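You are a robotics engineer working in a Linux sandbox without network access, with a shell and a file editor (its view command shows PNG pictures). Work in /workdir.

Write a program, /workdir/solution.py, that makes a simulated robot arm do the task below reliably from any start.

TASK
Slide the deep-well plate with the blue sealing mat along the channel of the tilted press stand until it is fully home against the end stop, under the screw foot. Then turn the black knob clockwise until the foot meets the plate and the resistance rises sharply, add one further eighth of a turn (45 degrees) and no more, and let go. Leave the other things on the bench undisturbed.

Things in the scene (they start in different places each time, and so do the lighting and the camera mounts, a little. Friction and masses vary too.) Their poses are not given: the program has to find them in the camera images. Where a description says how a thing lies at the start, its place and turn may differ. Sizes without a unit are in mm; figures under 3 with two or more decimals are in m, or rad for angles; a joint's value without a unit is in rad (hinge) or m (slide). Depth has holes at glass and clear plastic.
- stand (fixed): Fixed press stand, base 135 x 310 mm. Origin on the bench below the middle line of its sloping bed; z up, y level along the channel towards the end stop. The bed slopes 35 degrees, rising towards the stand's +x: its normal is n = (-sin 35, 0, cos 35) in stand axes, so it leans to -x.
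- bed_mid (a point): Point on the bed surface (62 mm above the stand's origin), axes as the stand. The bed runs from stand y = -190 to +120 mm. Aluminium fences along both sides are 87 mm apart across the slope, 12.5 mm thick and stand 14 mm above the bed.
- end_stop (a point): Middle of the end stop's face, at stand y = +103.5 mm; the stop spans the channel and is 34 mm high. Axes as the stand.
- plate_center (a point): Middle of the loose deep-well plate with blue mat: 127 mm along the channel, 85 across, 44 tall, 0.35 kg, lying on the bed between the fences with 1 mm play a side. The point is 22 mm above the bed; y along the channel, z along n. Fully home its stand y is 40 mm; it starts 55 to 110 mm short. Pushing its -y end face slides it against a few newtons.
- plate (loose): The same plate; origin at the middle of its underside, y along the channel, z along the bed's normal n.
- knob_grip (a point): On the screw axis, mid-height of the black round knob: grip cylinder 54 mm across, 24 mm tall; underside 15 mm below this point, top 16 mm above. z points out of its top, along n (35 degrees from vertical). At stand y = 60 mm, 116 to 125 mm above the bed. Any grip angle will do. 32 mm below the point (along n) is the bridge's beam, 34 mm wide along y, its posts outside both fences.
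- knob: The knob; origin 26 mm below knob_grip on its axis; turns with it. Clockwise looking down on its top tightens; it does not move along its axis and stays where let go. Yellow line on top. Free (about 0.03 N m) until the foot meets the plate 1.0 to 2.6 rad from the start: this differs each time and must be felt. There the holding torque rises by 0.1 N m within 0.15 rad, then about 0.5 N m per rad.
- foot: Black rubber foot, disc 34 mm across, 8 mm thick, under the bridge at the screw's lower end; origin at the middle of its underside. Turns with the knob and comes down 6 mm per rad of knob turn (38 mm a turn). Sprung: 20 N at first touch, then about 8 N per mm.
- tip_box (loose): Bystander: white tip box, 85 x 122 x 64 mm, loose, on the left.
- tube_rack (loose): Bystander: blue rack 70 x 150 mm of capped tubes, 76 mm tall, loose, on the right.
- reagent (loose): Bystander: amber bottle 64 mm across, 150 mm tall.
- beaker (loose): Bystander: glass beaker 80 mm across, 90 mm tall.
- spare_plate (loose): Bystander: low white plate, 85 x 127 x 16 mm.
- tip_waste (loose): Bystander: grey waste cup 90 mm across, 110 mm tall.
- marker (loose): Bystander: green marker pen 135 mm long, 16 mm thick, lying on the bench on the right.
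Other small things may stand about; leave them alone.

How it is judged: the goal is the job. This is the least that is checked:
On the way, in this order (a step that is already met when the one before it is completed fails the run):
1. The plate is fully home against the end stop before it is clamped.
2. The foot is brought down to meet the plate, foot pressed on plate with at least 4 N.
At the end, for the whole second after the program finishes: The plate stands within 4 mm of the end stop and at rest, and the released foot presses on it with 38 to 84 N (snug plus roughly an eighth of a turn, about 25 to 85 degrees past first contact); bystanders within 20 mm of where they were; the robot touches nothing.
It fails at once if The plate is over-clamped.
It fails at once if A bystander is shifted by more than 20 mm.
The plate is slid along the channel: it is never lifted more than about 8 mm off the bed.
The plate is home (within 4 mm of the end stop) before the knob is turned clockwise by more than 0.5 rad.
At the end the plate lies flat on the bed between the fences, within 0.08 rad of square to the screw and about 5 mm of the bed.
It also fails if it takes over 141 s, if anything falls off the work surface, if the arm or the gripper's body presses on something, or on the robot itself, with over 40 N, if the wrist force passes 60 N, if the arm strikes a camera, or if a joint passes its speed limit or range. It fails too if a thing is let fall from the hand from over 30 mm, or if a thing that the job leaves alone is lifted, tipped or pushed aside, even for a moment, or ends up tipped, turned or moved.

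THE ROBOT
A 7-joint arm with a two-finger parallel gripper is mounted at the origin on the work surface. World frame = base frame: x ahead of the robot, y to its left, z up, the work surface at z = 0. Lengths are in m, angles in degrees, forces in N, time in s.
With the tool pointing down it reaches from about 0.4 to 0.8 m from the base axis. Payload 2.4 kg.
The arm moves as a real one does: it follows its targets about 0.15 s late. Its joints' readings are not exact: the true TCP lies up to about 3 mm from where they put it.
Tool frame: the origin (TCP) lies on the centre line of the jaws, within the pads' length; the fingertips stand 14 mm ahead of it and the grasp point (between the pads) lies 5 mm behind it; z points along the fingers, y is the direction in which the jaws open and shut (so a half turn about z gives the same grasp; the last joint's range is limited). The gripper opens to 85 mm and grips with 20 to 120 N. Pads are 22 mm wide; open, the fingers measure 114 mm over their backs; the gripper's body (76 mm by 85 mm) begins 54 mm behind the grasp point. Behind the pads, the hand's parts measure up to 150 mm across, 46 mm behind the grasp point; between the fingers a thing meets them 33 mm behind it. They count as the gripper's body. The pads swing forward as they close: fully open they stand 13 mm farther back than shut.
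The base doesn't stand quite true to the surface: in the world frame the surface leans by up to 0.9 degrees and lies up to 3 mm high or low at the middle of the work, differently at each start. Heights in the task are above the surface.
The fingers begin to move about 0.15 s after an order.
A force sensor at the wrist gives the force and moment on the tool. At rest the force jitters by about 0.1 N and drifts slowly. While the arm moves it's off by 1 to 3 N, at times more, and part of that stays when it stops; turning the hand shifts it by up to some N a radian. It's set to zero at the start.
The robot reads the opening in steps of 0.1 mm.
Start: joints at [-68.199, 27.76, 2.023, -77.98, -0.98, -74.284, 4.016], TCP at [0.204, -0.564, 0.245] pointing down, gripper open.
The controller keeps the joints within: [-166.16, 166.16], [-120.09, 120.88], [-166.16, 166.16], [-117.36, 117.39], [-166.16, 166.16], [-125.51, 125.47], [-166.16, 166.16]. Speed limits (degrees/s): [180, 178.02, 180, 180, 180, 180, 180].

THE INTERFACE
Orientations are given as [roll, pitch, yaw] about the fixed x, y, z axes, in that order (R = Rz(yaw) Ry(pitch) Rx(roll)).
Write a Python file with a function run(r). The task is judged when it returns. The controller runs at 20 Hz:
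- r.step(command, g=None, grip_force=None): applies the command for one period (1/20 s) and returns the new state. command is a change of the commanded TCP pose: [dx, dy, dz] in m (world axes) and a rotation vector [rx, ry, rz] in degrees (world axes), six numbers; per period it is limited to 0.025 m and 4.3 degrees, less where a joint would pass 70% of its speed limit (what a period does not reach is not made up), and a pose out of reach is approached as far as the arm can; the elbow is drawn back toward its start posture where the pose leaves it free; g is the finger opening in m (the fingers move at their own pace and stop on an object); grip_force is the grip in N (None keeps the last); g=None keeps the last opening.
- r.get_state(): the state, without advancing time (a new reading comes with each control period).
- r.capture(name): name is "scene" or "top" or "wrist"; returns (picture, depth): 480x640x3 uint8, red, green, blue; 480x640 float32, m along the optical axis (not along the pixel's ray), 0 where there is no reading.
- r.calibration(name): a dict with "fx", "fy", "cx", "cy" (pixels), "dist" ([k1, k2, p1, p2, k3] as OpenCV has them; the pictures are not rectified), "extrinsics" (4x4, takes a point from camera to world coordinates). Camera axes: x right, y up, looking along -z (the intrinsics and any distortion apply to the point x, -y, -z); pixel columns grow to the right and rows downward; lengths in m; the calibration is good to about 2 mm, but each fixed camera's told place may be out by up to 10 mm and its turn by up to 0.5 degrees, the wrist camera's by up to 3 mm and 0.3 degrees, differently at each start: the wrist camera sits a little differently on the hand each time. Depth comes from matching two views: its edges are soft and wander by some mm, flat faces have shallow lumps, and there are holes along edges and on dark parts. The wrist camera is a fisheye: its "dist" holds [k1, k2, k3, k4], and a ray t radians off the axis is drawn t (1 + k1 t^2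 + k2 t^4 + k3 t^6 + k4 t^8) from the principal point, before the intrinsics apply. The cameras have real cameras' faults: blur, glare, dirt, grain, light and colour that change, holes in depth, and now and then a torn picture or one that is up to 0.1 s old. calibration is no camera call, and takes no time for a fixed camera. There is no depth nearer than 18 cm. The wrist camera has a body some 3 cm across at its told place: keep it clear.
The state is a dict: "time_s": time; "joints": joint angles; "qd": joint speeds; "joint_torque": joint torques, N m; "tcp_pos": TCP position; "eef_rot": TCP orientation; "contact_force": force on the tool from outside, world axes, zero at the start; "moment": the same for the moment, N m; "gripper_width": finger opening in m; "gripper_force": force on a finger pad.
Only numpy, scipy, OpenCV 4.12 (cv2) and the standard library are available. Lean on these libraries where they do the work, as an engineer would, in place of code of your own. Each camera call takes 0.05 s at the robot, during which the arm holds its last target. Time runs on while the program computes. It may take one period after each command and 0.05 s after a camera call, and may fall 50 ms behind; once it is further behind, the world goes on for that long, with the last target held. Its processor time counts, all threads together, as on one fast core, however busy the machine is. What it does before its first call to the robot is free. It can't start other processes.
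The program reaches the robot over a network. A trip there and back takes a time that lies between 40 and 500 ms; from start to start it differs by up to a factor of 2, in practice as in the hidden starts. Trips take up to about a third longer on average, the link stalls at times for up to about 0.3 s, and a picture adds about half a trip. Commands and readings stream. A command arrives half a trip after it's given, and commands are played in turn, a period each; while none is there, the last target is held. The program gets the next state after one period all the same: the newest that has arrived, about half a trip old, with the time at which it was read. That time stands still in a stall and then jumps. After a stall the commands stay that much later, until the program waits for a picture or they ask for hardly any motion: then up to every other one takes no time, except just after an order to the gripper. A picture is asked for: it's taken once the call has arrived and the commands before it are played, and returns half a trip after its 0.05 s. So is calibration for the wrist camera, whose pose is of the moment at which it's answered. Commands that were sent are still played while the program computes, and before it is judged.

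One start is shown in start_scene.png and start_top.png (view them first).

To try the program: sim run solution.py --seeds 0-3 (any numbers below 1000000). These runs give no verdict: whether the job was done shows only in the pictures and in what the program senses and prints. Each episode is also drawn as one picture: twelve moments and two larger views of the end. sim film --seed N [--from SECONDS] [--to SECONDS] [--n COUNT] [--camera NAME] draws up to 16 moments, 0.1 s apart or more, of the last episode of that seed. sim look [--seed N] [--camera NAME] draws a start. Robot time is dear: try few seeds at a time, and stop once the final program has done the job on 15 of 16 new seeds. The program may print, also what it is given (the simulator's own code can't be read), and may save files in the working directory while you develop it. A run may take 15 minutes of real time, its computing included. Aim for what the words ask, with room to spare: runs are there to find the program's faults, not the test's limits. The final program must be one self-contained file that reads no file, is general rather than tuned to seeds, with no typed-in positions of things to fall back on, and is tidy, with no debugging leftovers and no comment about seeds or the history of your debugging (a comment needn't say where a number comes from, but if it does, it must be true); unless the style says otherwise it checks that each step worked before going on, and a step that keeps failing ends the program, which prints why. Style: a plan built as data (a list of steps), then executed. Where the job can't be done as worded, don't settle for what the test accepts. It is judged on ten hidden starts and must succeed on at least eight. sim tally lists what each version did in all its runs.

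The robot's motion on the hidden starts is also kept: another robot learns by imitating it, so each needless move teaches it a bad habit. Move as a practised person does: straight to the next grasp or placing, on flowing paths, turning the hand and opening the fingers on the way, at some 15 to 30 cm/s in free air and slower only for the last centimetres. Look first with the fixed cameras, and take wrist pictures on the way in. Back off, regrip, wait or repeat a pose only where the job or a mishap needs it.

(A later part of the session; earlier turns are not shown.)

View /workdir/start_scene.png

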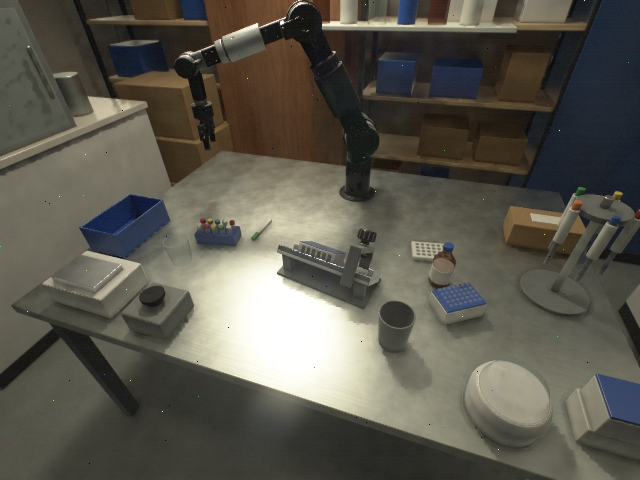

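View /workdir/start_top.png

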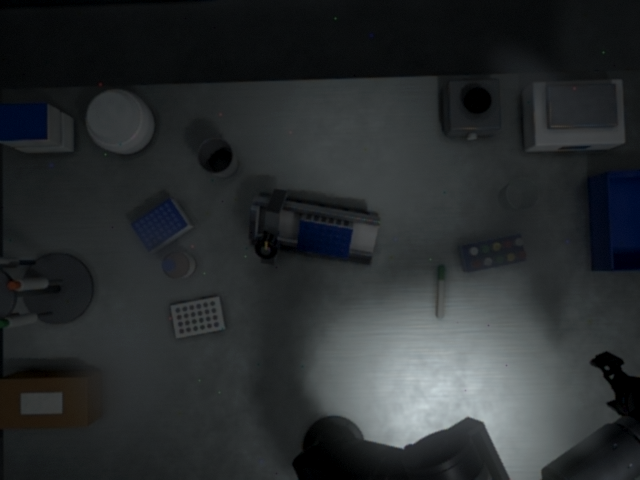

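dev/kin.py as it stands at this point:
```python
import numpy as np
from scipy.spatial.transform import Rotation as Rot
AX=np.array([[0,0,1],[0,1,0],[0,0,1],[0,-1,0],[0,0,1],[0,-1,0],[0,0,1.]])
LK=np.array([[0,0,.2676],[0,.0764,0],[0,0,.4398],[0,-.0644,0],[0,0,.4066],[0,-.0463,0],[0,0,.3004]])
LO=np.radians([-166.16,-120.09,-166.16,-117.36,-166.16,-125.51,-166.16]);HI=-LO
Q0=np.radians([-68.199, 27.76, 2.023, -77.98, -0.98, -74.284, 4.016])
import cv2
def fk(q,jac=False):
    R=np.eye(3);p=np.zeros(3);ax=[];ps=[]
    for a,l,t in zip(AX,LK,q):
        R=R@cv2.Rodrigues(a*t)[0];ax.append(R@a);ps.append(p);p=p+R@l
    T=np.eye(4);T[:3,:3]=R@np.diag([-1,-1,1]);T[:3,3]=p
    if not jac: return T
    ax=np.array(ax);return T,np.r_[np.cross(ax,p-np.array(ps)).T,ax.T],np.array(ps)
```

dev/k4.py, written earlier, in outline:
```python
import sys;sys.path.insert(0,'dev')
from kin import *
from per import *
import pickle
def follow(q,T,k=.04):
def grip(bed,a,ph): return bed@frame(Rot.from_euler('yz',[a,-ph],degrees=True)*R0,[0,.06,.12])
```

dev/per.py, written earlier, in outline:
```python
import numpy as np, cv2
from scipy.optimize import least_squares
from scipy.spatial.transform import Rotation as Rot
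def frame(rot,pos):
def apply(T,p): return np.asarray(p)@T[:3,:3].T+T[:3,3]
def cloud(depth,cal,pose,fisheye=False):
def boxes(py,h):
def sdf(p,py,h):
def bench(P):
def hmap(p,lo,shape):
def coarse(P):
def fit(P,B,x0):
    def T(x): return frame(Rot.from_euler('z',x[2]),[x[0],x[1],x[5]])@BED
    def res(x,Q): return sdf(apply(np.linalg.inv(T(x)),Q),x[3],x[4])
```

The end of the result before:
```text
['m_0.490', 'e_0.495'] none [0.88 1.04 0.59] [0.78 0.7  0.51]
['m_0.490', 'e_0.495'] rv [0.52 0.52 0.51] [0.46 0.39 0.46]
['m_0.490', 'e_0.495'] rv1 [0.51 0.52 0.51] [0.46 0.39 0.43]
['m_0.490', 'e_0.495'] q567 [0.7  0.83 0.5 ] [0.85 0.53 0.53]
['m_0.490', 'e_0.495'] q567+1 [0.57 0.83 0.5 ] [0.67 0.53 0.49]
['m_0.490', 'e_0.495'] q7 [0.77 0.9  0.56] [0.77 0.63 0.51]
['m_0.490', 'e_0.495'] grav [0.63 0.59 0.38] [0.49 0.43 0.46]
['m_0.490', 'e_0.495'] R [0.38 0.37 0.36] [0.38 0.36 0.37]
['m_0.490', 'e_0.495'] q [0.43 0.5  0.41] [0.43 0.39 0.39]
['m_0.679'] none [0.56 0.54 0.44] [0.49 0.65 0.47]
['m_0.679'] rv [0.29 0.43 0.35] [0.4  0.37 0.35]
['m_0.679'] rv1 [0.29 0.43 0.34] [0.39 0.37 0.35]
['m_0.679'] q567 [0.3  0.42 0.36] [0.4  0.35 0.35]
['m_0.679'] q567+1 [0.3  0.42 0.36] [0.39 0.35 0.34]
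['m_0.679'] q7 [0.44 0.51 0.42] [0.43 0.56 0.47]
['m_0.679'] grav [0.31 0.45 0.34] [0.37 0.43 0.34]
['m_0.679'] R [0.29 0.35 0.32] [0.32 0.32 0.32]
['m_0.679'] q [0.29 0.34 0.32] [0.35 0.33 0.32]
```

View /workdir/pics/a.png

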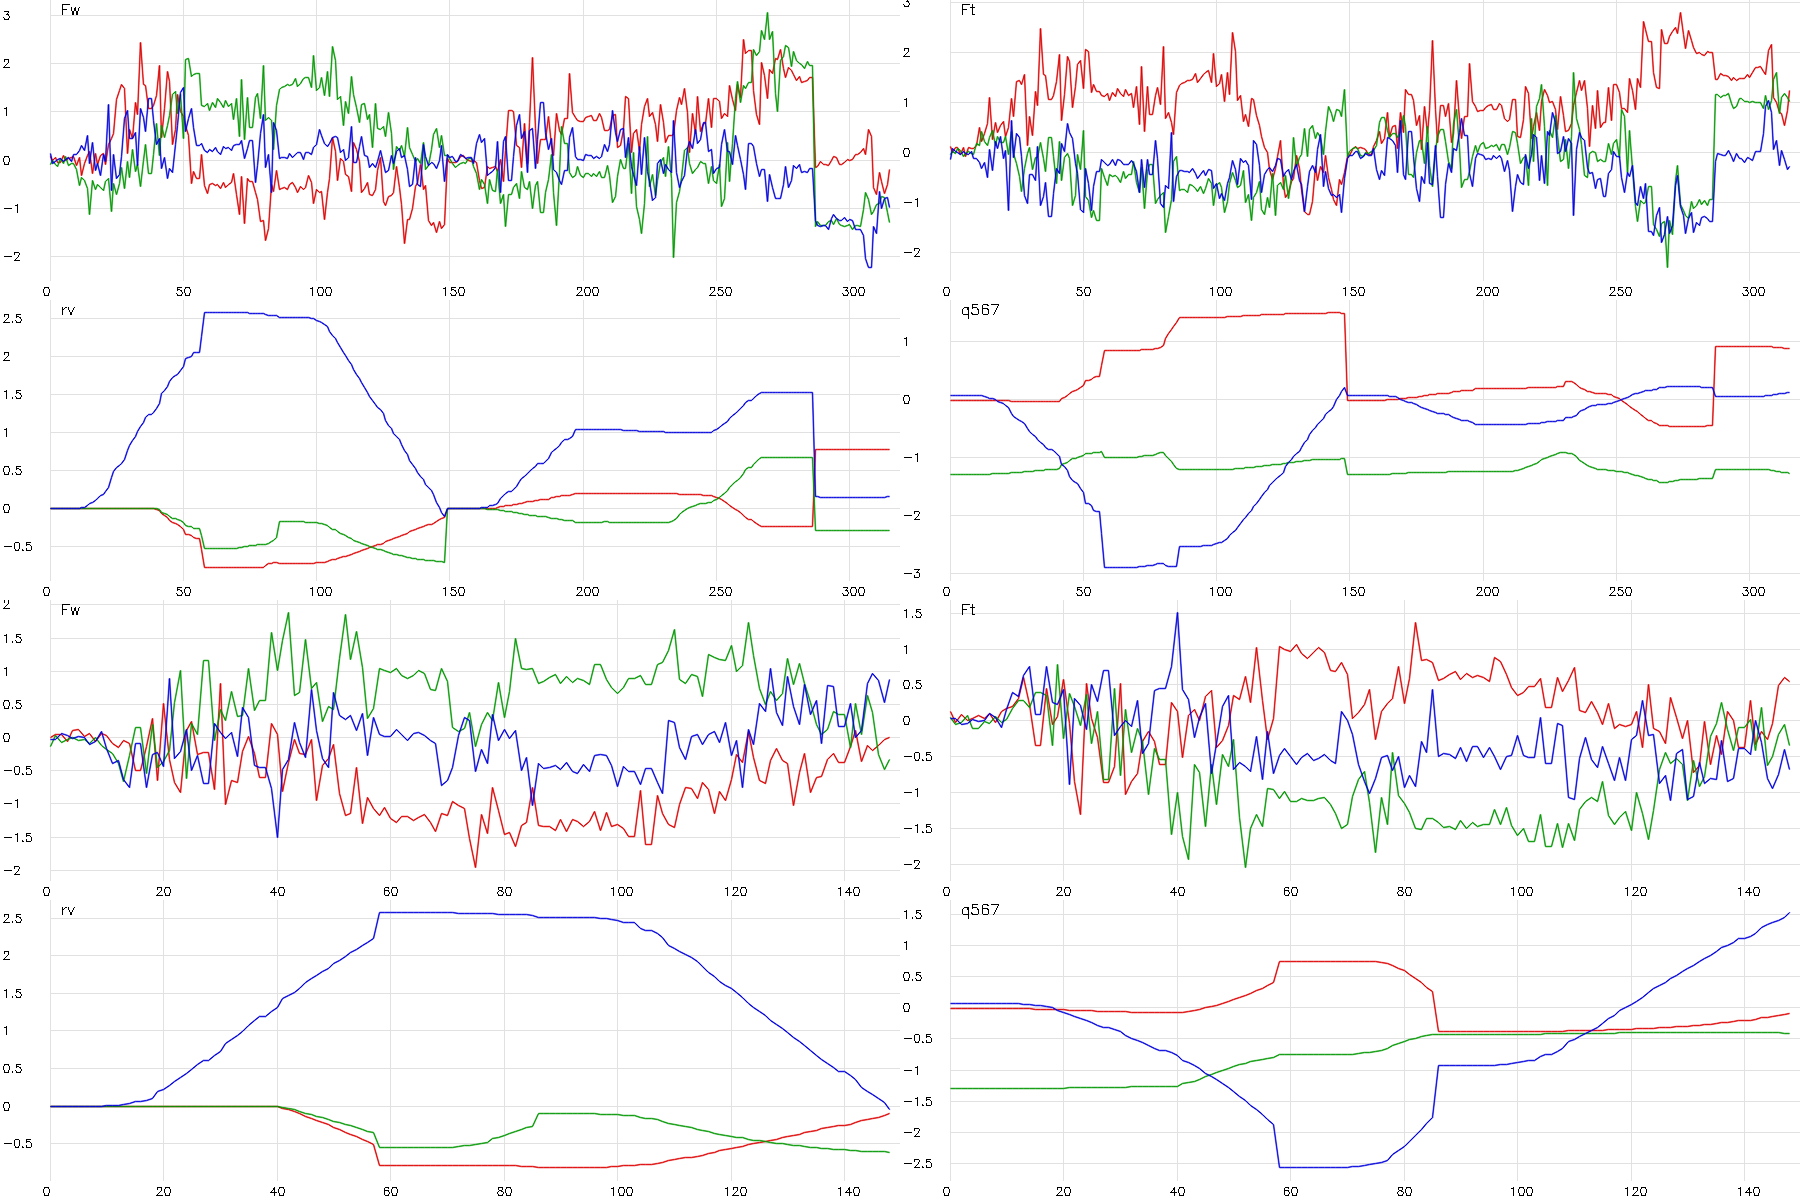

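```bash
cd /workdir; cat > solution.py <<'E'
"""Slide a deep-well plate home on a tilted press stand and clamp it with the knob.

The stand is found with a fixed camera and measured with the wrist camera on the way
in. The shut fingers push the plate until they feel the end stop. The elbow cannot fold
far enough to bring the hand in line with the screw on a near stand, so the hand takes
the knob at a slant and swings round the screw's axis, feeling for the foot's contact.

Lengths are in m and angles in degrees. Poses are 4x4 matrices. The bed frame has its
origin at bed_mid, x up the slope, y along the channel and z along the bed's normal.
"""
from collections import namedtuple

import cv2
import numpy as np
from scipy.interpolate import BSpline
from scipy.linalg import cholesky, solve_triangular
from scipy.spatial import cKDTree
from scipy.spatial.transform import Rotation

# The stand, in the bed frame
SLOPE = 35.0
BED_HEIGHT = 0.062
PLATE_HALF = 0.0635
PLATE_TOP = 0.044
PLATE_HOME = 0.040
PLATE_TYPICAL = -0.042
KNOB_Y = 0.060
KNOB_LOW, KNOB_TYPICAL, KNOB_HIGH = 0.116, 0.1205, 0.125
CONTACT_EARLIEST, CONTACT_LATEST = np.degrees([1.0, 2.6])
EXTRA_TURN = 45.0

# The robot
PERIOD = 0.05
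OPEN, SHUT = 0.085, 0.0
GRIP_FORCE = 70.0
SHOULDER = np.array([0.0, 0.0, 0.268])
WRIST_LENGTH = 0.300        # wrist centre to TCP
SENSOR_LEVER = 0.170        # force sensor to TCP
HAND_MOMENT = 0.66          # N m at the sensor from the hand's weight, when level
FINGER_LEAD = 0.012         # TCP to the back of the leading fingertip, when pushing

# The motion
FREE_SPEED, NEAR_SPEED, PUSH_SPEED, TOUCH_SPEED = 0.28, 0.12, 0.07, 0.006
ACCELERATION = 0.6
SPIN_SPEED, SPIN_ACCELERATION = 65.0, 130.0
FREE_TURN_SPEED, FEEL_TURN_SPEED = 45.0, 30.0
PUSH_LEAN = 15.0            # fingertips lead, so the hand stays clear of the bridge
PUSH_HEIGHT = 0.030
STOP_FORCE = 7.0
FORCE_LIMIT = 38.0
GIVE = 0.00025              # m/s per N: how fast the hand yields to the knob


class Fault(Exception):
    """A step did not work; the message says why."""


def require(condition, why):
    if not condition:
        raise Fault(why)


# ---------------------------------------------------------------- geometry

def turn(axes, angles):
    return Rotation.from_euler(axes, angles, degrees=True)


def frame(rotation, position):
    pose = np.eye(4)
    pose[:3, :3], pose[:3, 3] = rotation.as_matrix(), position
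    return pose


def rotation_of(pose):
    return Rotation.from_matrix(pose[:3, :3])


def outward(pose, points):
    """Points given in the frame `pose`, expressed in its parent."""
    return np.asarray(points) @ pose[:3, :3].T + pose[:3, 3]


def inward(pose, points):
    """Points given in the parent, expressed in the frame `pose`."""
    return (np.asarray(points) - pose[:3, 3]) @ pose[:3, :3]


BED_ON_STAND = frame(turn("y", -SLOPE), [0, 0, BED_HEIGHT])


def hand_rotation(slant, swing=0.0, lean=0.0):
    """The hand in the bed frame: pointing at the bed with its jaws along the channel,
    leant back from the end stop, slanted up the slope, then swung clockwise."""
    return turn("z", -swing) * turn("y", slant) * turn("x", 180 + lean)


def flowing_path(poses, speeds, end_speed=0.0):
    """One pose per period along the polygon `poses`, its corners rounded.
    `speeds` holds the top speed on each side of the polygon."""
    base = rotation_of(poses[-1])
    control = [np.r_[p[:3, 3], (rotation_of(p) * base.inv()).as_rotvec(degrees=True)]
               for p in poses]
    degree = min(2, len(poses) - 1)
    knots = np.r_[[0] * degree, np.linspace(0, 1, len(poses) - degree + 1), [1] * degree]
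    curve = BSpline(knots, control, degree)
    along = np.linspace(0, 1, 300)
    change = np.diff(curve(along), axis=0)
    spin = np.linalg.norm(change[:, 3:], axis=1) * FREE_SPEED / SPIN_SPEED
    length = np.maximum(np.linalg.norm(change[:, :3], axis=1), spin) + 1e-9
    distance = np.r_[0, np.cumsum(length)]
    cap = np.interp(along, np.linspace(0, 1, len(speeds)), speeds)
    cap[0], cap[-1] = 0.0, end_speed
    apart = abs(distance[:, None] - distance)
    speed = np.sqrt((cap ** 2 + 2 * ACCELERATION * apart).min(axis=1))
    time = np.r_[0, np.cumsum(2 * length / (speed[1:] + speed[:-1]))]
    ticks = np.linspace(0, time[-1], int(time[-1] / PERIOD) + 2)[1:]
    return [frame(Rotation.from_rotvec(c[3:], degrees=True) * base, c[:3])
            for c in curve(np.interp(ticks, time, along))]


# ---------------------------------------------------------------- seeing

FIXED, PLATE, BRIDGE, BENCH = range(4)


def box_surface(low, high, spacing=0.003):
    """Rows of point and outward normal covering a box."""
    faces = []
    for axis in range(3):
        for side, sign in ((low, -1), (high, 1)):
            ticks = [[side[k]] if k == axis else np.arange(low[k] + spacing / 2, high[k], spacing)
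                     for k in range(3)]
            points = np.stack(np.meshgrid(*ticks), axis=-1).reshape(-1, 3)
            faces.append(np.c_[points, np.tile(sign * np.eye(3)[axis], (len(points), 1))])
    return np.vstack(faces)


def knob_surface(radius=0.027):
    angle, z = (a.ravel() for a in np.meshgrid(np.arange(0, 2 * np.pi, 0.1),
                                               np.linspace(-0.012, 0.012, 9)))
    normal = np.c_[np.cos(angle), np.sin(angle), 0 * angle]
    side = np.c_[radius * normal[:, :2], z, normal]
    top = box_surface([-radius, -radius, 0], [radius, radius, 0.016])
    top = top[(top[:, 5] > 0) & (np.hypot(top[:, 0], top[:, 1]) < radius)]
    return np.vstack([side, top]) + [0, KNOB_Y, 0, 0, 0, 0]


def bench_surface():
    bench = box_surface([-0.2, -0.25, -0.01], [0.15, 0.17, 0], 0.006)
    bench = bench[(bench[:, 5] > 0) & (abs(bench[:, 0]) > 0.075)]
    return np.c_[inward(BED_ON_STAND, bench[:, :3]), bench[:, 3:] @ BED_ON_STAND[:3, :3]]


class StandModel:
    """The stand's surface in the bed frame. The plate's place along the channel and the
    height of the knob with its beam are free."""

    CELL = 0.005
    TEMPLATE_CELLS = 80
    YAWS = range(-45, 46, 3)

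    def __init__(self):
        parts = [
            (BENCH, bench_surface()),
            (FIXED, box_surface([-0.056, -0.19, -0.01], [0.056, 0.12, 0])),         # bed
            (FIXED, box_surface([-0.056, -0.19, 0], [-0.0435, 0.12, 0.014])),       # fences
            (FIXED, box_surface([0.0435, -0.19, 0], [0.056, 0.12, 0.014])),
            (FIXED, box_surface([-0.0435, 0.1035, 0], [0.0435, 0.115, 0.034])),     # end stop
            (FIXED, box_surface([-0.071, 0.043, -0.01], [-0.059, 0.077, 0.075])),   # posts
            (FIXED, box_surface([0.059, 0.043, -0.01], [0.071, 0.077, 0.075])),
            (PLATE, box_surface([-0.0425, -PLATE_HALF, 0], [0.0425, PLATE_HALF, PLATE_TOP])),
            (BRIDGE, box_surface([-0.071, 0.043, -0.047], [0.071, 0.077, -0.032])),  # beam
            (BRIDGE, knob_surface()),
        ]
        surface = np.vstack([rows for _, rows in parts])
        self.rest, self.normals = surface[:, :3], surface[:, 3:]
        self.part = np.concatenate([np.full(len(rows), part) for part, rows in parts])
        stand = outward(BED_ON_STAND, self.points(PLATE_TYPICAL, KNOB_TYPICAL))
        self.half = self.TEMPLATE_CELLS * self.CELL / 2
        self.templates = {
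            yaw: self.height_map(turn("z", yaw).apply(stand), -self.half, [self.TEMPLATE_CELLS] * 2)
            for yaw in self.YAWS}

    def points(self, plate_y, knob_z):
        shift = np.zeros((4, 3))
        shift[PLATE, 1], shift[BRIDGE, 2] = plate_y, knob_z
        return self.rest + shift[self.part]

    def height_map(self, points, corner, shape):
        cells = np.floor((points[:, :2] - corner) / self.CELL).astype(int)
        inside = ((cells >= 0) & (cells < shape)).all(axis=1)
        heights = np.zeros(shape, np.float32)
        np.maximum.at(heights, tuple(cells[inside].T), points[inside, 2].astype(np.float32))
        return heights

    def search(self, points):
        """Rough bed pose and match score from a fixed camera's view of the whole bench."""
        corner, shape = np.array([0.15, -0.55]), (170, 220)
        points = points[(points[:, 2] > -0.04) & (points[:, 2] < 0.25)]
        heights = self.height_map(points, corner, shape)
        matches = []
        for yaw, template in self.templates.items():
            _, score, _, place = cv2.minMaxLoc(
                cv2.matchTemplate(heights, template, cv2.TM_CCOEFF_NORMED))
            matches.append((score, yaw, place))
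        score, yaw, place = max(matches)
        xy = corner + np.array(place[::-1]) * self.CELL + self.half
        return frame(turn("z", yaw), [*xy, 0]) @ BED_ON_STAND, score

    def fit(self, points, normals, eye, bed):
        """Point-to-plane ICP against the faces turned to the camera. Returns the bed pose,
        plate y, knob z, and how many points back each of x, y, z, plate y and knob z."""
        local = inward(bed, points)
        near = (abs(local[:, 0]) < 0.13) & (abs(local[:, 1] + 0.035) < 0.19)
        points, normals = points[near], normals[near]
        plate_y, knob_z = PLATE_TYPICAL, KNOB_TYPICAL
        damping = np.diag([1, 1, 1, 0.01, 0.01, 0.01, 1, 1]) / 2
        for scale, stride, rounds in ((0.016, 11, 5), (0.006, 7, 4), (0.002, 2, 3)):
            model = self.points(plate_y, knob_z)
            facing = np.flatnonzero(((inward(bed, eye) - model) * self.normals).sum(axis=1) > 0)
            tree = cKDTree(np.c_[model, 2 * scale * self.normals][facing], balanced_tree=False)
            for _ in range(rounds):
                local = inward(bed, points[::stride])
                gap, index = tree.query(np.c_[local, 2 * scale * normals[::stride] @ bed[:3, :3]],
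                                        distance_upper_bound=3 * scale + 0.002)
                local, index = local[np.isfinite(gap)], facing[index[np.isfinite(gap)]]
                normal, part = self.normals[index], self.part[index]
                error = ((local - self.points(plate_y, knob_z)[index]) * normal).sum(axis=1)
                slope = np.c_[normal, np.cross(local, normal),
                              normal[:, 1] * (part == PLATE), normal[:, 2] * (part == BRIDGE)]
                weight = 1 / (1 + (2 * error / scale) ** 2)
                information = slope.T @ (slope * weight[:, None])
                move = np.linalg.solve(information + damping, slope.T @ (weight * error))
                bed = bed @ frame(Rotation.from_rotvec(move[3:6]), move[:3])
                plate_y, knob_z = plate_y + move[6], knob_z + move[7]
        return bed, plate_y, knob_z, np.diag(information)[[0, 1, 2, 6, 7]]


def point_image(depth, calibration, camera, undistort):
    """World point per pixel, NaN where there is no depth."""
    rows, columns = np.nonzero(depth > 0)
    require(len(rows) > 1000, "the picture has no depth")
    matrix = np.array([[calibration["fx"], 0, calibration["cx"]],
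                       [0, calibration["fy"], calibration["cy"]], [0, 0, 1]])
    pixels = np.c_[columns, rows].astype(float)[:, None]
    x, y = undistort(pixels, matrix, np.asarray(calibration["dist"], float))[:, 0].T
    image = np.full((*depth.shape, 3), np.nan)
    image[rows, columns] = outward(camera, np.c_[x, -y, -np.ones_like(x)] * depth[rows, columns, None])
    return image


def oriented_points(image, eye):
    """Points and normals of a point image, without the smears along depth edges."""
    points = image[2:-2, 2:-2]
    down, right = image[4:, 2:-2] - image[:-4, 2:-2], image[2:-2, 4:] - image[2:-2, :-4]
    valid = np.isfinite(points[..., 0] + down[..., 0] + right[..., 0])
    points, normals = points[valid], np.cross(down[valid], right[valid])
    normals /= np.linalg.norm(normals, axis=1, keepdims=True)
    sight = eye - points
    facing = (normals * sight).sum(axis=1) > 0.25 * np.linalg.norm(sight, axis=1)
    return points[facing], normals[facing]


# ---------------------------------------------------------------- planning the strokes

Strokes = namedtuple("Strokes", "slant start first_end end")


def swing_range(bed, knob, slant, camera_offset):
    """First and last swing angle at which the arm can hold the knob at this slant."""
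    swings = np.arange(-100.0, 101.0, 2.0)
    hands = rotation_of(bed) * hand_rotation(slant, swings)
    fingers, centre = hands.apply([0, 0, 1]), outward(bed, knob)
    reach = centre - WRIST_LENGTH * fingers - SHOULDER
    ahead = reach * [1, 1, 0] / np.linalg.norm(reach[:, :2], axis=1, keepdims=True)
    # With the elbow folded the forearm points about 43 degrees down. The wrist's sideways
    # offset then shortens or lengthens the least reach, as the hand leans left or right.
    forearm = np.cos(np.radians(43)) * ahead - [0, 0, np.sin(np.radians(43))]
    bend = np.linalg.norm(np.cross(forearm, fingers), axis=1)
    sideways = np.cross(ahead, fingers)[:, 2] / bend
    elbow_free = np.linalg.norm(reach, axis=1) > 0.472 - 0.043 * sideways
    wrist_bent = bend > np.sin(np.radians(22))
    camera_high = (centre + hands.apply(camera_offset))[:, 2] > 0.19
    usable = np.r_[0, elbow_free & wrist_bent & camera_high, 0]
    runs = np.flatnonzero(np.diff(usable)).reshape(-1, 2)
    first, stop = max(runs, key=np.ptp, default=(0, 1))
    return swings[first], swings[stop - 1]


def plan_strokes(bed, knob, camera_offset, likely_contact):
    """One stroke if the reach allows it, else two with the contact inside the second.
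    The least slant that does is taken, as the torque is felt better there."""
    total = likely_contact + EXTRA_TURN + 15
    last = 35 + EXTRA_TURN + 15
    ranges = {slant: swing_range(bed, knob, slant, camera_offset) for slant in range(25, 61, 5)}
    for first in (total, total - last):
        length = max(first, last)
        for slant, (low, high) in ranges.items():
            if high - low >= length:
                start = max(low, high - length - 15)
                return Strokes(slant, start, high if first == total else start + first, high)
    slant, (low, high) = max(ranges.items(), key=lambda item: np.ptp(item[1]))
    require(high - low > 60, "the knob is out of the arm's reach")
    return Strokes(slant, low, high, high)


# ---------------------------------------------------------------- feeling

class ContactFinder:
    """Finds the knob angle at which the resistance steps up and starts to climb.

    Seen through a slanted hand the torque is noisy and drifts with the swing, so each
    candidate angle is scored by generalised least squares over the whole record."""

    CANDIDATES = np.arange(CONTACT_EARLIEST - 20, CONTACT_LATEST + 25, 1.0)
    RISE_WIDTH = 6.0
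    TYPICAL = np.array([0.12, 0.55])     # step in N m, climb in N m per rad
    SPREAD = np.array([0.04, 0.15])

    def __init__(self, slant):
        self.lever = SENSOR_LEVER * np.sin(np.radians(slant))
        self.samples = []
        self.angle, self.evidence = np.inf, 0.0

    def add(self, time, swing, angle, torque):
        """Record a reading, if the knob has moved on since the last one."""
        if not self.samples or angle > self.samples[-1][2] + 0.7:
            self.samples.append((time, swing, angle, torque))
            self.update()

    def update(self):
        time, swing, angle, torque = np.array(self.samples).T
        jitter = 0.015 + 0.25 * self.lever
        covariance = (jitter ** 2 * (np.eye(len(time)) + np.exp(-abs(time[:, None] - time) / 0.5))
                      + (1.5 * self.lever) ** 2 * np.exp(-((swing[:, None] - swing) / 110) ** 2)
                      + 0.25)
        past = angle[:, None] - self.CANDIDATES
        shapes = np.stack([np.clip(past / self.RISE_WIDTH + 0.5, 0, 1),
                           np.radians(np.maximum(past, 0))], axis=-1)
        root = cholesky(covariance, lower=True)
        torque = solve_triangular(root, torque, lower=True)
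        shapes = solve_triangular(root, shapes.reshape(len(time), -1), lower=True).reshape(shapes.shape)
        residual = torque[:, None] - shapes @ self.TYPICAL
        shapes = shapes * self.SPREAD
        pull = np.einsum("sck,sc->ck", shapes, residual)
        stiffness = np.einsum("sck,scl->ckl", shapes, shapes) + np.eye(2)
        explained = (pull * np.linalg.solve(stiffness, pull[..., None])[..., 0]).sum(axis=1)
        gain = torque @ torque - (residual ** 2).sum(axis=0) + explained
        self.evidence = gain.max()
        self.angle = self.CANDIDATES[gain.argmax()] if self.evidence > 6 else np.inf


# ---------------------------------------------------------------- the arm

class Arm:
    """Keeps the commanded pose and the newest reading, which lags it."""

    def __init__(self, robot):
        self.robot = robot
        self.opening = None
        self.resync()

    def resync(self):
        """Take the pose of the resting, free hand as the commanded one."""
        self.state = self.robot.get_state()
        self.target = self.pose

    @property
    def pose(self):
        return frame(turn("xyz", self.state["eef_rot"]), self.state["tcp_pos"])

    @property
    def force(self):
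        return np.asarray(self.state["contact_force"])

    @property
    def moment(self):
        """Moment from outside about the TCP."""
        return self.state["moment"] - np.cross(self.pose[:3, 2],
                                               SENSOR_LEVER * self.force - [0, 0, HAND_MOMENT])

    @property
    def width(self):
        return self.state["gripper_width"]

    def arrived(self, within=0.002):
        return np.linalg.norm(self.state["tcp_pos"] - self.target[:3, 3]) < within

    def step(self, target=None, opening=None, guarded=True):
        target = self.target if target is None else target
        spin = (rotation_of(target) * rotation_of(self.target).inv()).as_rotvec(degrees=True)
        command = np.r_[target[:3, 3] - self.target[:3, 3], spin]
        if opening in (None, self.opening):
            self.state = self.robot.step(command)
        else:
            self.state = self.robot.step(command, g=opening, grip_force=GRIP_FORCE)
            self.opening = opening
        self.target = target
        load = np.linalg.norm(self.force)
        require(load < FORCE_LIMIT or not guarded, f"the hand met {load:.0f} N")

    def path(self, waypoints, end_speed=0.0):
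        """Poses from the present target by way of (pose, speed) waypoints."""
        poses, speeds = zip(*waypoints)
        return flowing_path([self.target, *poses], speeds, end_speed)

    def glide(self, waypoints, opening=None, guarded=True):
        for pose in self.path(waypoints):
            self.step(pose, opening, guarded)

    def wait(self, until, why, opening=None, guarded=True):
        for _ in range(round(2.5 / PERIOD)):
            self.step(opening=opening, guarded=guarded)
            if until():
                return
        raise Fault(why)


# ---------------------------------------------------------------- the job

class Job:
    """The steps of the task and what they have learnt. A step that fails raises Fault."""

    def __init__(self, robot):
        self.model = StandModel()
        self.robot = robot
        self.arm = Arm(robot)
        self.fixed_cameras = ["top", "scene", "top"]
        self.wrist = robot.calibration("wrist")
        self.mount = np.linalg.inv(self.arm.pose) @ self.wrist["extrinsics"]
        self.bed = self.plate_y = self.knob = self.likely_contact = None
        self.strokes = self.finder = self.swing = self.stroke_end = self.free_force = None
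        self.turned = 0.0
        self.clamped = False

    def hand(self, position, slant, swing=0.0, lean=0.0):
        return self.bed @ frame(hand_rotation(slant, swing, lean), position)

    def pushing(self, plate_y, height=PUSH_HEIGHT):
        """The hand behind a plate whose middle is at plate_y."""
        return self.hand([0, plate_y - PLATE_HALF - FINGER_LEAD, height],
                         min(self.strokes.slant, SLOPE), lean=PUSH_LEAN)

    def holding(self, swing, above=0.0):
        return self.hand(self.knob + [0, 0, above], self.strokes.slant, swing)

    def measured_swing(self):
        jaws = self.arm.pose[:3, 1] @ self.bed[:3, :3]
        return np.degrees(np.arctan2(-jaws[0], -jaws[1]))

    def find_stand(self):
        name = self.fixed_cameras.pop(0)
        calibration = self.robot.calibration(name)
        image = point_image(self.robot.capture(name)[1], calibration, calibration["extrinsics"],
                            cv2.undistortPoints)
        self.bed, score = self.model.search(image[np.isfinite(image[..., 0])])
        require(score > 0.7, f"the {name} camera shows nothing like the stand (match {score:.2f})")

    def move_over_channel(self):
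        view = self.hand(inward(BED_ON_STAND, [-0.045, -0.17, 0.22]), SLOPE, lean=PUSH_LEAN)
        ends = np.array([self.arm.target[:3, 3], view[:3, 3]])
        halfway = ends.mean(axis=0)
        halfway[:2] *= np.linalg.norm(ends[:, :2], axis=1).mean() / np.linalg.norm(halfway[:2])
        turning = Rotation.concatenate([rotation_of(self.arm.target), rotation_of(view)]).mean()
        self.arm.glide([(frame(turning, halfway), FREE_SPEED), (view, FREE_SPEED)], SHUT)

    def measure_stand(self):
        for _ in range(6):      # the lagging arm comes to rest
            self.arm.step()
        depth = self.robot.capture("wrist")[1]
        self.arm.resync()
        require(max(abs(self.arm.state["qd"])) < 1.5, "the arm moved during the picture")
        camera = self.arm.pose @ self.mount
        image = point_image(depth, self.wrist, camera, cv2.fisheye.undistortPoints)
        bed, plate_y, knob_z, support = self.model.fit(
            *oriented_points(image, camera[:3, 3]), camera[:3, 3], self.bed)
        lean = np.degrees(np.arccos((bed @ np.linalg.inv(BED_ON_STAND))[2, 2]))
        require((support > [250, 100, 800, 30, 30]).all() and lean < 2.5
                and KNOB_LOW - 0.004 < knob_z < KNOB_HIGH + 0.004,
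                "the wrist picture does not fit the stand")
        require(-0.085 < plate_y < PLATE_HOME, "the plate is not in the channel")
        self.bed, self.plate_y, self.knob = bed, plate_y, np.array([0, KNOB_Y, knob_z])

    def choose_strokes(self):
        # The higher the bridge stands, the further the foot has to come down.
        self.likely_contact = np.interp(self.knob[2], [KNOB_LOW, KNOB_HIGH],
                                        [CONTACT_EARLIEST, CONTACT_LATEST])
        self.strokes = plan_strokes(self.bed, self.knob, self.mount[:3, 3], self.likely_contact)
        self.swing, self.stroke_end = self.strokes.start, self.strokes.first_end
        self.finder = ContactFinder(self.strokes.slant)

    def push_plate_home(self):
        arm, channel = self.arm, self.bed[:3, 1]
        require(arm.width < 0.005, "the fingers have not shut")
        y = PLATE_HOME - 0.002
        path = arm.path([(self.pushing(self.plate_y - 0.028, 0.06), FREE_SPEED),
                         (self.pushing(self.plate_y - 0.022), NEAR_SPEED),
                         (self.pushing(self.plate_y), PUSH_SPEED),
                         (self.pushing(y), PUSH_SPEED)], TOUCH_SPEED)
        path += [self.pushing(at) for at in np.arange(y, y + 0.018, TOUCH_SPEED * PERIOD)[1:]]
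        free_force = arm.force
        for pose in path:
            arm.step(pose)
            resistance = (free_force - arm.force) @ channel
            short = (self.pushing(PLATE_HOME)[:3, 3] - arm.pose[:3, 3]) @ channel
            if resistance > (STOP_FORCE if short < 0.008 else 2 * STOP_FORCE):
                require(abs(short) < 0.008, f"the plate stopped {1000 * short:.0f} mm short of home")
                return
        raise Fault("the end stop was not felt")

    def back_off_plate(self):
        y = inward(self.bed, self.arm.pose[:3, 3])[1] + PLATE_HALF + FINGER_LEAD
        self.plate_y = max(self.plate_y, min(y, PLATE_HOME) - 0.005)
        self.arm.glide([(self.pushing(y - 0.02, 0.04), NEAR_SPEED),
                        (self.pushing(y - 0.03, 0.08), NEAR_SPEED)], guarded=False)
        self.arm.wait(self.arm.arrived, "the hand is stuck in the channel", guarded=False)

    def reach_for_knob(self):
        slant, top = self.strokes.slant, self.knob[2]
        path = self.arm.path([
            (self.pushing(PLATE_HOME - 0.02, PUSH_HEIGHT + 0.005), NEAR_SPEED),
            (self.pushing(PLATE_HOME - 0.015, top + 0.01), FREE_SPEED),
            (self.hand([0, 0.01, top + 0.07], slant, 0.5 * self.swing), FREE_SPEED),
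            (self.holding(self.swing, 0.055), FREE_SPEED),
            (self.holding(self.swing), NEAR_SPEED)])
        for pose in path:
            clear = inward(self.bed, pose[:3, 3])[2] > top
            self.arm.step(pose, OPEN if clear else None)

    def grip_knob(self):
        arm = self.arm

        def closed():
            if arm.width > 0.07:
                self.free_force = arm.force
            return arm.state["gripper_force"] > GRIP_FORCE / 2 or arm.width < 0.04

        self.free_force = arm.force
        arm.wait(closed, "the fingers did not close", SHUT)
        require(0.047 < arm.width < 0.058 and arm.arrived(0.012),
                f"the fingers closed to {1000 * arm.width:.0f} mm, not on the knob")

    def aim_again(self):
        """Open, and centre the hand where the closing fingers drew it."""
        self.knob = inward(self.bed, self.arm.pose[:3, 3])
        self.let_go()
        for _ in range(10):
            self.arm.step(guarded=False)
        self.arm.resync()
        self.arm.glide([(self.holding(self.swing), NEAR_SPEED)])

    def turn_knob(self):
        """One stroke: on until an eighth of a turn past the contact, or to the reach's end."""
        arm, finder, axis = self.arm, self.finder, self.bed[:3, 2]
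        offset, speed = self.turned - self.swing, 0.0
        for _ in range(round(20 / PERIOD)):
            swing = self.measured_swing()
            self.turned = offset + swing
            finder.add(arm.state["time_s"], swing, self.turned, arm.moment @ axis)
            # Readings come late and a contact takes some degrees to show, so the command
            # stays within an eighth of a turn of the last angle known to be free.
            free_until = min(finder.angle, max(self.turned - 12, finder.CANDIDATES[0]))
            left = max(min(free_until + EXTRA_TURN - offset, self.stroke_end) - self.swing, 0)
            if left < 0.1 and swing > self.swing - 1.5:
                break
            far = offset + self.swing < self.likely_contact - 40
            speed = min(np.clip(FREE_TURN_SPEED if far else FEEL_TURN_SPEED,
                                speed - SPIN_ACCELERATION * PERIOD, speed + SPIN_ACCELERATION * PERIOD),
                        np.sqrt(SPIN_ACCELERATION * left), left / PERIOD)
            self.swing += speed * PERIOD
            self.knob = self.knob + GIVE * PERIOD * (arm.force - self.free_force) @ self.bed[:3, :3]
            arm.step(self.holding(self.swing))
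            require(arm.width > 0.045, "the knob slipped out of the fingers")
            require(self.turned < finder.CANDIDATES[-1] + 10 or finder.angle < np.inf,
                    "the foot was never felt to meet the plate")
        else:
            raise Fault("the knob does not follow the hand")
        self.clamped = self.turned > finder.angle + EXTRA_TURN - 4

    def let_go(self):
        self.arm.wait(lambda: self.arm.width > 0.065, "the fingers did not open", OPEN, guarded=False)

    def swing_back(self):
        swings = np.linspace(self.swing, self.strokes.start, 9)[1:]
        self.arm.glide([(self.holding(swing), FREE_SPEED) for swing in swings])
        self.swing, self.stroke_end = self.strokes.start, self.strokes.end

    def withdraw(self):
        away = self.arm.target.copy()
        away[:3, 3] += 0.04 * (self.bed[:3, 2] - away[:3, 2])
        self.arm.glide([(away, FREE_SPEED)])
        self.arm.wait(lambda: self.arm.arrived(0.02), "the hand did not come clear of the knob")

    def confirm(self):
        require(self.clamped, "the strokes ran out before the plate was clamped")
        print(f"Plate home. The foot met it after {self.finder.angle:.0f} degrees and the knob "
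              f"was turned {self.turned - self.finder.angle:.0f} degrees further.")


# ---------------------------------------------------------------- the plan

Step = namedtuple("Step", "name action tries recover needed", defaults=(1, None, lambda: True))


def build_plan(job):
    def loose():
        return not job.clamped

    stroke = [
        Step("grip the knob", job.grip_knob, tries=3, recover=job.aim_again, needed=loose),
        Step("turn the knob", job.turn_knob, recover=job.let_go, needed=loose),
    ]
    regrip = [
        Step("open for a new grip", job.let_go, needed=loose),
        Step("swing back", job.swing_back, needed=loose),
    ]
    return [
        Step("find the stand", job.find_stand, tries=3),
        Step("move over the channel", job.move_over_channel),
        Step("measure the stand", job.measure_stand, tries=4),
        Step("choose the strokes", job.choose_strokes),
        Step("push the plate home", job.push_plate_home, tries=3, recover=job.back_off_plate),
        Step("reach for the knob", job.reach_for_knob),
        *stroke,
        *(regrip + stroke) * 3,
        Step("let go", job.let_go),
        Step("withdraw", job.withdraw),
        Step("confirm the clamping", job.confirm),
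    ]


def execute(step):
    """Try a step, recovering after each failure. True if it worked."""
    for attempt in range(1, step.tries + 1):
        try:
            step.action()
            return True
        except Fault as fault:
            print(f"Could not {step.name} (try {attempt} of {step.tries}): {fault}.")
        try:
            if step.recover:
                step.recover()
        except Fault as fault:
            print(f"Could not recover: {fault}.")
            break
    return False


def run(r):
    cv2.setNumThreads(1)
    for step in build_plan(Job(r)):
        if step.needed() and not execute(step):
            print(f"Stopped at the step '{step.name}'.")
            return
E
cat > dev/off1.py <<'E'
# offline: perception checks on stored data
import sys;sys.path.insert(0,'.')
from solution import *
import pickle,glob,time
np.set_printoptions(precision=4,suppress=True,linewidth=200);cv2.setNumThreads(1)
m=StandModel()
for f in sorted(glob.glob('data/g*.pkl')):
    d=pickle.load(open(f,'rb'))
    for n in('top','scene'):
        t=time.time();c=d[n+'_cal'];im=point_image(d[n][0][1],c,c['extrinsics'],cv2.undistortPoints);P=im[np.isfinite(im[...,0])]
        b,s=m.search(P);t=time.time()-t
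        s2=m.search(P[np.hypot(*(P[:,:2]-b[:2,3]).T)>.22])[1]
        print(n,b[:3,3],round(np.degrees(np.arctan2(-b[0,1],b[1,1]))),round(s,2),'without stand',round(s2,2),round(t,2))
d=pickle.load(open('data/e_0.495.pkl','rb'));(im,dp),st,c,_=d['w'][0];cam=c['extrinsics'];rng=np.random.default_rng(0)
t=time.time();P,N=oriented_points(point_image(dp,c,cam,cv2.fisheye.undistortPoints),cam[:3,3]);print(time.time()-t)
for k in range(14):
    b0=d['fit'][0]@np.linalg.inv(BED_ON_STAND)@frame(turn('z',rng.uniform(-5,5)),np.r_[rng.uniform(-.028,.028,2),rng.uniform(-.01,.01)])@BED_ON_STAND
    t=time.time();b,py,h,s=m.fit(P,N,cam[:3,3],b0);print(outward(b,[0,.06,h]),np.array([py,h]),s.round(),round(time.time()-t,2))
E
OMP_NUM_THREADS=1 python3 dev/off1.py
```

```bash
cd /workdir; cat > dev/off2.py <<'E'
# offline: kinematic emulation of the planned motions, with clearances
import sys;sys.path.insert(0,'.');sys.path.insert(0,'dev')
import solution as S
from solution import *
from kin import fk,Q0,HI
from k4 import follow
from per import sdf
np.set_printoptions(precision=3,suppress=True,linewidth=200)
MOUNT=np.array([[0,.9579,.2871,.0739],[1,0,0,-.0066],[0,.2871,-.9579,-.1282],[0,0,0,1]])
def hand_points(w):
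    b=lambda lo,hi:box_surface(lo,hi,.008)[:,:3]
    back=.013*(w/.085)**2;P=[]
    for s in(1,-1):
        P.append(b([-.011,w/2,-.024-back],[.011,w/2+.008,.014-back])*[1,s,1])
        P.append(b([-.011,w/2,-.035-back],[.011,w/2+.0145,-.012-back])*[1,s,1])
        P.append(b([-.014,0,-.075],[.014,.064+.011*w/.085,-.045])*[1,s,1])
    P+=[b([-.038,-.043,-.17],[.038,.043,-.059]),b([.03,-.024,-.146],[.092,.012,-.11]),b([-.045,-.045,-.35],[.045,.045,-.17])]
    return np.vstack(P)
HP={w:hand_points(w) for w in(0,.054,.085)}
class Fake:
    def __init__(s): s.q=Q0.copy();s.T=fk(Q0);s.w=.085;s.log=[];s.tag=''
    def get_state(s): return dict(tcp_pos=s.T[:3,3].copy(),eef_rot=rotation_of(s.T).as_euler('xyz',degrees=True),contact_force=np.zeros(3),gripper_width=s.w)
    def calibration(s,n): return dict(extrinsics=s.T@MOUNT)
    def step(s,c,g=None,grip_force=None):
        assert np.linalg.norm(c[:3])<.025 and np.linalg.norm(c[3:])<4.3,c
        s.T=frame(Rotation.from_rotvec(c[3:],degrees=True)*rotation_of(s.T),s.T[:3,3]+c[:3]);s.q=follow(s.q,s.T)
        if g is not None:s.w=g
        s.log.append((s.tag,s.T,s.q,s.w));return s.get_state()
model=StandModel();S.StandModel=lambda:model
rng=np.random.default_rng(int(sys.argv[1]))
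for k in range(int(sys.argv[2])):
    x,y,yaw,h,py=rng.uniform(.475,.71),rng.uniform(-.1,.17),rng.uniform(-17,17),rng.uniform(.116,.125),rng.uniform(-.07,-.015)
    r=Fake();j=Job(r);j.bed=frame(turn('z',yaw),[x,y,0])@BED_ON_STAND;j.plate_y=py;j.knob=np.array([0,.06,h])
    r.tag='view';j.move_over_channel();j.choose_strokes();r.tag='push'
    try:j.push_plate_home()
    except Fault:pass
    r.log=r.log[:-40];_,r.T,r.q,_=r.log[-1];j.arm.resync()
    r.tag='reach';j.reach_for_knob();st=j.strokes
    r.tag='turn';r.w=.054
    for s in np.arange(st.start,st.first_end,2):j.arm.step(j.holding(s))
    j.swing=s;r.w=.085
    if st.first_end<st.end:
        r.tag='back';j.swing_back();r.tag='turn';r.w=.054
        for s in np.arange(st.start,st.end,2):j.arm.step(j.holding(s))
    r.w=.085;r.tag='out';j.withdraw()
    q=np.degrees([l[2] for l in r.log]);cl={};gl=1;low=1
    for tag,T,_,w in r.log:
        P=outward(T,HP[w]);p=inward(j.bed,P)
        if tag in('reach','back','out','push') and not(tag=='reach' and inward(j.bed,T[:3,3])[2]<.036):
            d=sdf(p,.04 if tag!='push' else 1,h).min();cl[tag]=min(cl.get(tag,1),d)
        gl=min(gl,np.hypot(np.maximum(np.hypot(P[:,0]-.372,P[:,1]+.022)-.05,0),np.maximum(P[:,2]-.25,0)).min())
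    print('%.2f %5.2f %3.0f c%3.0f'%(x,y,yaw,j.likely_contact),[round(v) for v in st],'J4 %.0f..%.0f J6 %.0f..%.0f J2min %.0f v %.0f'%(q[:,3].min(),q[:,3].max(),q[:,5].min(),q[:,5].max(),q[:,1].min(),abs(np.diff(q,axis=0)).max()*20),{a:round(b*1000) for a,b in cl.items()},'glass %.0f'%(gl*1000) if x>.63 else '',[sum(l[0]==t for l in r.log)/20 for t in('view','push','reach')])
E
export OMP_NUM_THREADS=1; for i in 1 2 3 4; do python3 dev/off2.py $i 10 > /tmp/o$i 2>&1 & done; wait; cat /tmp/o? | sort
```

```text
top [ 0.685 -0.06   0.062] -12 0.93 without stand 0.43 0.26
scene [ 0.675 -0.055  0.062] -12 0.81 without stand 0.42 0.2
top [ 0.695 -0.055  0.062] 0 0.95 without stand 0.47 0.23
scene [ 0.705 -0.045  0.062] 0 0.78 without stand 0.41 0.14
top [0.64  0.07  0.062] -12 0.91 without stand 0.44 0.2
scene [0.63  0.065 0.062] -15 0.73 without stand 0.44 0.14
top [0.58  0.16  0.062] 12 0.9 without stand 0.46 0.15
scene [0.605 0.14  0.062] 9 0.67 without stand 0.41 0.11
0.046148061752319336
[ 0.4462 -0.0044  0.1512] [-0.0183  0.1168] [1299.  366. 2820.  161.  125.] 0.13
[ 0.4463 -0.0044  0.1514] [-0.0184  0.1168] [1065.  377. 2332.  162.  121.] 0.09
[ 0.4463 -0.0046  0.1513] [-0.0182  0.1166] [1090.  359. 2412.  159.  129.] 0.09
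[ 0.4462 -0.0044  0.1512] [-0.0183  0.1168] [1224.  365. 2688.  158.  125.] 0.09
[ 0.4463 -0.0045  0.1513] [-0.0183  0.1168] [1165.  359. 2585.  155.  126.] 0.09
[ 0.4461 -0.0045  0.1513] [-0.0183  0.1169] [1253.  368. 2731.  160.  125.] 0.09
[ 0.4461 -0.0046  0.1513] [-0.0182  0.1168] [1108.  366. 2456.  158.  125.] 0.08
[ 0.4463 -0.0046  0.1513] [-0.0183  0.1168] [1127.  365. 2466.  160.  127.] 0.09
[ 0.4462 -0.0045  0.1513] [-0.0183  0.1168] [1174.  368. 2552.  158.  122.] 0.1
[ 0.4464 -0.0045  0.1514] [-0.0183  0.1168] [1073.  360. 2383.  155.  125.] 0.13
[ 0.4462 -0.0044  0.1513] [-0.0184  0.1168] [1216.  373. 2648.  155.  123.] 0.14
[ 0.4463 -0.0045  0.1513] [-0.0183  0.1167] [1131.  359. 2486.  158.  125.] 0.11
[ 0.4462 -0.0045  0.1513] [-0.0183  0.1167] [1129.  367. 2487.  158.  124.] 0.09
[ 0.4461 -0.0045  0.1512] [-0.0182  0.1168] [1282.  366. 2811.  161.  122.] 0.09
```

```text
0.48  0.16  -7 c 86 [30, -86, -35, 12] J4 -122..-78 J6 -75..-35 J2min 3 v 69 {'push': 13, 'reach': 12, 'back': 16, 'out': 16}  [2.65, 3.1, 2.35]
0.50 -0.04  10 c111 [45, -22, 54, 74] J4 -115..-78 J6 -79..-56 J2min 7 v 63 {'push': 13, 'reach': 12, 'back': 15, 'out': 16}  [2.1, 3.7, 1.6]
0.52  0.14   6 c135 [35, -66, 34, 48] J4 -115..-78 J6 -74..-47 J2min 5 v 58 {'push': 13, 'reach': 12, 'back': 16, 'out': 16}  [2.7, 3.3, 2.1]
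0.52 -0.04  16 c138 [45, -22, 81, 92] J4 -114..-78 J6 -83..-59 J2min 9 v 59 {'push': 13, 'reach': 12, 'back': 15, 'out': 16}  [2.2, 3.45, 1.6]
0.54 -0.02  11 c 66 [45, -42, 88, 88] J4 -114..-78 J6 -79..-58 J2min 12 v 58 {'push': 13, 'reach': 12, 'out': 16}  [2.25, 3.3, 1.8]
0.55  0.04 -10 c 67 [35, -88, 54, 54] J4 -114..-78 J6 -74..-42 J2min 6 v 56 {'push': 13, 'reach': 12, 'out': 16}  [2.4, 3.75, 2.4]
0.56  0.04  13 c128 [35, -34, 59, 76] J4 -114..-78 J6 -78..-53 J2min 9 v 60 {'push': 13, 'reach': 12, 'back': 16, 'out': 16}  [2.5, 3.5, 1.7]
0.56  0.12 -11 c137 [25, -75, 27, 42] J4 -114..-78 J6 -74..-32 J2min 5 v 75 {'push': 13, 'reach': 12, 'back': 16, 'out': 16}  [2.65, 3.35, 2.2]
0.56  0.16  15 c 74 [35, -68, 76, 76] J4 -114..-78 J6 -75..-47 J2min 10 v 56 {'push': 13, 'reach': 12, 'out': 16}  [2.85, 3.3, 2.1]
0.56 -0.08   5 c143 [35, -34, 74, 86] J4 -114..-77 J6 -81..-52 J2min 9 v 59 {'push': 13, 'reach': 12, 'back': 16, 'out': 16}  [2.15, 3.6, 1.7]
0.57  0.04   3 c136 [30, -48, 53, 60] J4 -114..-78 J6 -74..-44 J2min 6 v 65 {'push': 13, 'reach': 12, 'back': 16, 'out': 16}  [2.45, 3.45, 1.85]
0.57  0.04  -2 c111 [30, -56, 20, 54] J4 -113..-78 J6 -74..-41 J2min 5 v 65 {'push': 13, 'reach': 12, 'back': 16, 'out': 16}  [2.4, 3.2, 1.95]
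0.57  0.12  -3 c108 [25, -58, 15, 52] J4 -114..-78 J6 -74..-31 J2min 5 v 75 {'push': 13, 'reach': 12, 'back': 16, 'out': 16}  [2.7, 3.75, 1.95]
0.58  0.03 -12 c125 [25, -64, 26, 46] J4 -113..-78 J6 -74..-33 J2min 4 v 74 {'push': 13, 'reach': 12, 'back': 16, 'out': 16}  [2.4, 3.65, 2.05]
0.58 -0.06  -3 c 76 [35, -58, 80, 80] J4 -113..-78 J6 -77..-50 J2min 11 v 58 {'push': 13, 'reach': 12, 'out': 16}  [2.15, 3.55, 1.95]
0.59  0.04   9 c 71 [35, -60, 86, 86] J4 -113..-78 J6 -79..-51 J2min 13 v 56 {'push': 13, 'reach': 12, 'out': 16}  [2.55, 3.15, 2.0]
0.59  0.04  16 c 89 [40, -54, 100, 100] J4 -113..-73 J6 -82..-54 J2min 15 v 55 {'push': 13, 'reach': 12, 'out': 16}  [2.55, 3.6, 1.95]
0.60  0.07  15 c111 [25, -32, 44, 78] J4 -113..-75 J6 -80..-42 J2min 8 v 73 {'push': 13, 'reach': 12, 'back': 16, 'out': 16}  [2.7, 3.55, 1.65]
0.60  0.16 -12 c144 [25, -72, 37, 52] J4 -110..-78 J6 -74..-27 J2min 9 v 70 {'push': 13, 'reach': 12, 'back': 16, 'out': 16}  [2.85, 3.5, 2.15]
0.60 -0.07   4 c128 [25, -30, 63, 80] J4 -114..-73 J6 -82..-42 J2min 8 v 72 {'push': 13, 'reach': 12, 'back': 16, 'out': 16}  [2.25, 3.3, 1.65]
0.61  0.03   9 c 60 [25, -44, 84, 84] J4 -114..-74 J6 -81..-40 J2min 9 v 69 {'push': 13, 'reach': 12, 'out': 16}  [2.55, 3.25, 1.75]
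0.61 -0.06  -2 c119 [25, -32, 52, 78] J4 -114..-77 J6 -79..-38 J2min 7 v 75 {'push': 13, 'reach': 12, 'back': 16, 'out': 16}  [2.25, 3.45, 1.65]
0.62  0.16   6 c 93 [25, -80, 88, 88] J4 -117..-78 J6 -74..-24 J2min 7 v 60 {'push': 13, 'reach': 12, 'out': 16}  [2.95, 3.6, 2.25]
0.62 -0.02   8 c123 [25, -18, 70, 92] J4 -113..-69 J6 -83..-43 J2min 10 v 77 {'push': 13, 'reach': 12, 'back': 16, 'out': 16}  [2.45, 3.6, 1.55]
0.63  0.13   3 c 81 [25, -72, 84, 84] J4 -116..-78 J6 -74..-24 J2min 7 v 61 {'push': 13, 'reach': 12, 'out': 16}  [2.85, 3.15, 2.15]
0.64  0.11 -11 c 99 [25, -100, 60, 60] J4 -108..-78 J6 -74..-27 J2min 11 v 58 {'push': 13, 'reach': 12, 'out': 16} glass 80 [2.75, 3.5, 2.55]
0.64  0.15   6 c 70 [25, -49, 96, 96] J4 -117..-78 J6 -75..-22 J2min 8 v 66 {'push': 13, 'reach': 12, 'out': 16} glass 60 [2.95, 3.4, 1.8]
0.65  0.05  -6 c130 [30, -100, 92, 92] J4 -116..-78 J6 -74..-28 J2min 9 v 53 {'push': 13, 'reach': 12, 'out': 16} glass 31 [2.6, 3.55, 2.55]
0.65  0.05  -8 c 72 [25, -59, 88, 88] J4 -117..-78 J6 -74..-20 J2min 7 v 65 {'push': 13, 'reach': 12, 'out': 16} glass 37 [2.6, 3.05, 1.95]
0.65  0.14 -14 c135 [25, -63, 37, 52] J4 -102..-78 J6 -74..-31 J2min 15 v 63 {'push': 13, 'reach': 12, 'back': 16, 'out': 16} glass 86 [2.9, 3.45, 2.05]
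0.65 -0.02  -1 c147 [25, -29, 83, 98] J4 -116..-70 J6 -80..-33 J2min 9 v 71 {'push': 13, 'reach': 11, 'back': 16, 'out': 16} glass 15 [2.45, 3.05, 1.65]
0.65 -0.05 -15 c 83 [25, -70, 88, 88] J4 -116..-78 J6 -74..-21 J2min 7 v 62 {'push': 13, 'reach': 12, 'out': 16} glass 32 [2.3, 3.25, 2.1]
0.67  0.08   6 c132 [35, -96, 100, 100] J4 -112..-68 J6 -81..-42 J2min 16 v 49 {'push': 13, 'reach': 12, 'out': 16} glass 39 [2.8, 3.45, 2.55]
0.68  0.07  11 c103 [25, -78, 100, 100] J4 -111..-58 J6 -86..-35 J2min 14 v 54 {'push': 13, 'reach': 12, 'out': 16} glass 58 [2.85, 3.25, 2.25]
0.69  0.03   6 c101 [25, -76, 100, 100] J4 -110..-59 J6 -85..-34 J2min 14 v 54 {'push': 13, 'reach': 12, 'out': 16} glass 60 [2.75, 3.6, 2.2]
0.69  0.03   7 c 67 [25, -42, 100, 100] J4 -110..-58 J6 -86..-34 J2min 15 v 60 {'push': 13, 'reach': 12, 'out': 16} glass 56 [2.75, 3.7, 1.75]
0.69  0.03  -2 c130 [25, -100, 100, 100] J4 -114..-69 J6 -79..-24 J2min 11 v 52 {'push': 13, 'reach': 12, 'out': 16} glass 45 [2.7, 3.05, 2.55]
0.69 -0.09   1 c 99 [25, -74, 100, 100] J4 -110..-53 J6 -89..-33 J2min 16 v 54 {'push': 13, 'reach': 12, 'out': 16} glass 56 [2.45, 3.7, 2.2]
0.70  0.04  16 c 65 [25, -40, 100, 100] J4 -104..-46 J6 -93..-41 J2min 19 v 57 {'push': 13, 'reach': 12, 'out': 16} glass 63 [2.85, 3.3, 1.7]
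0.70 -0.02   5 c121 [25, -82, 100, 100] J4 -111..-53 J6 -89..-32 J2min 16 v 54 {'push': 13, 'reach': 12, 'out': 16} glass 58 [2.65, 3.55, 2.3]
```

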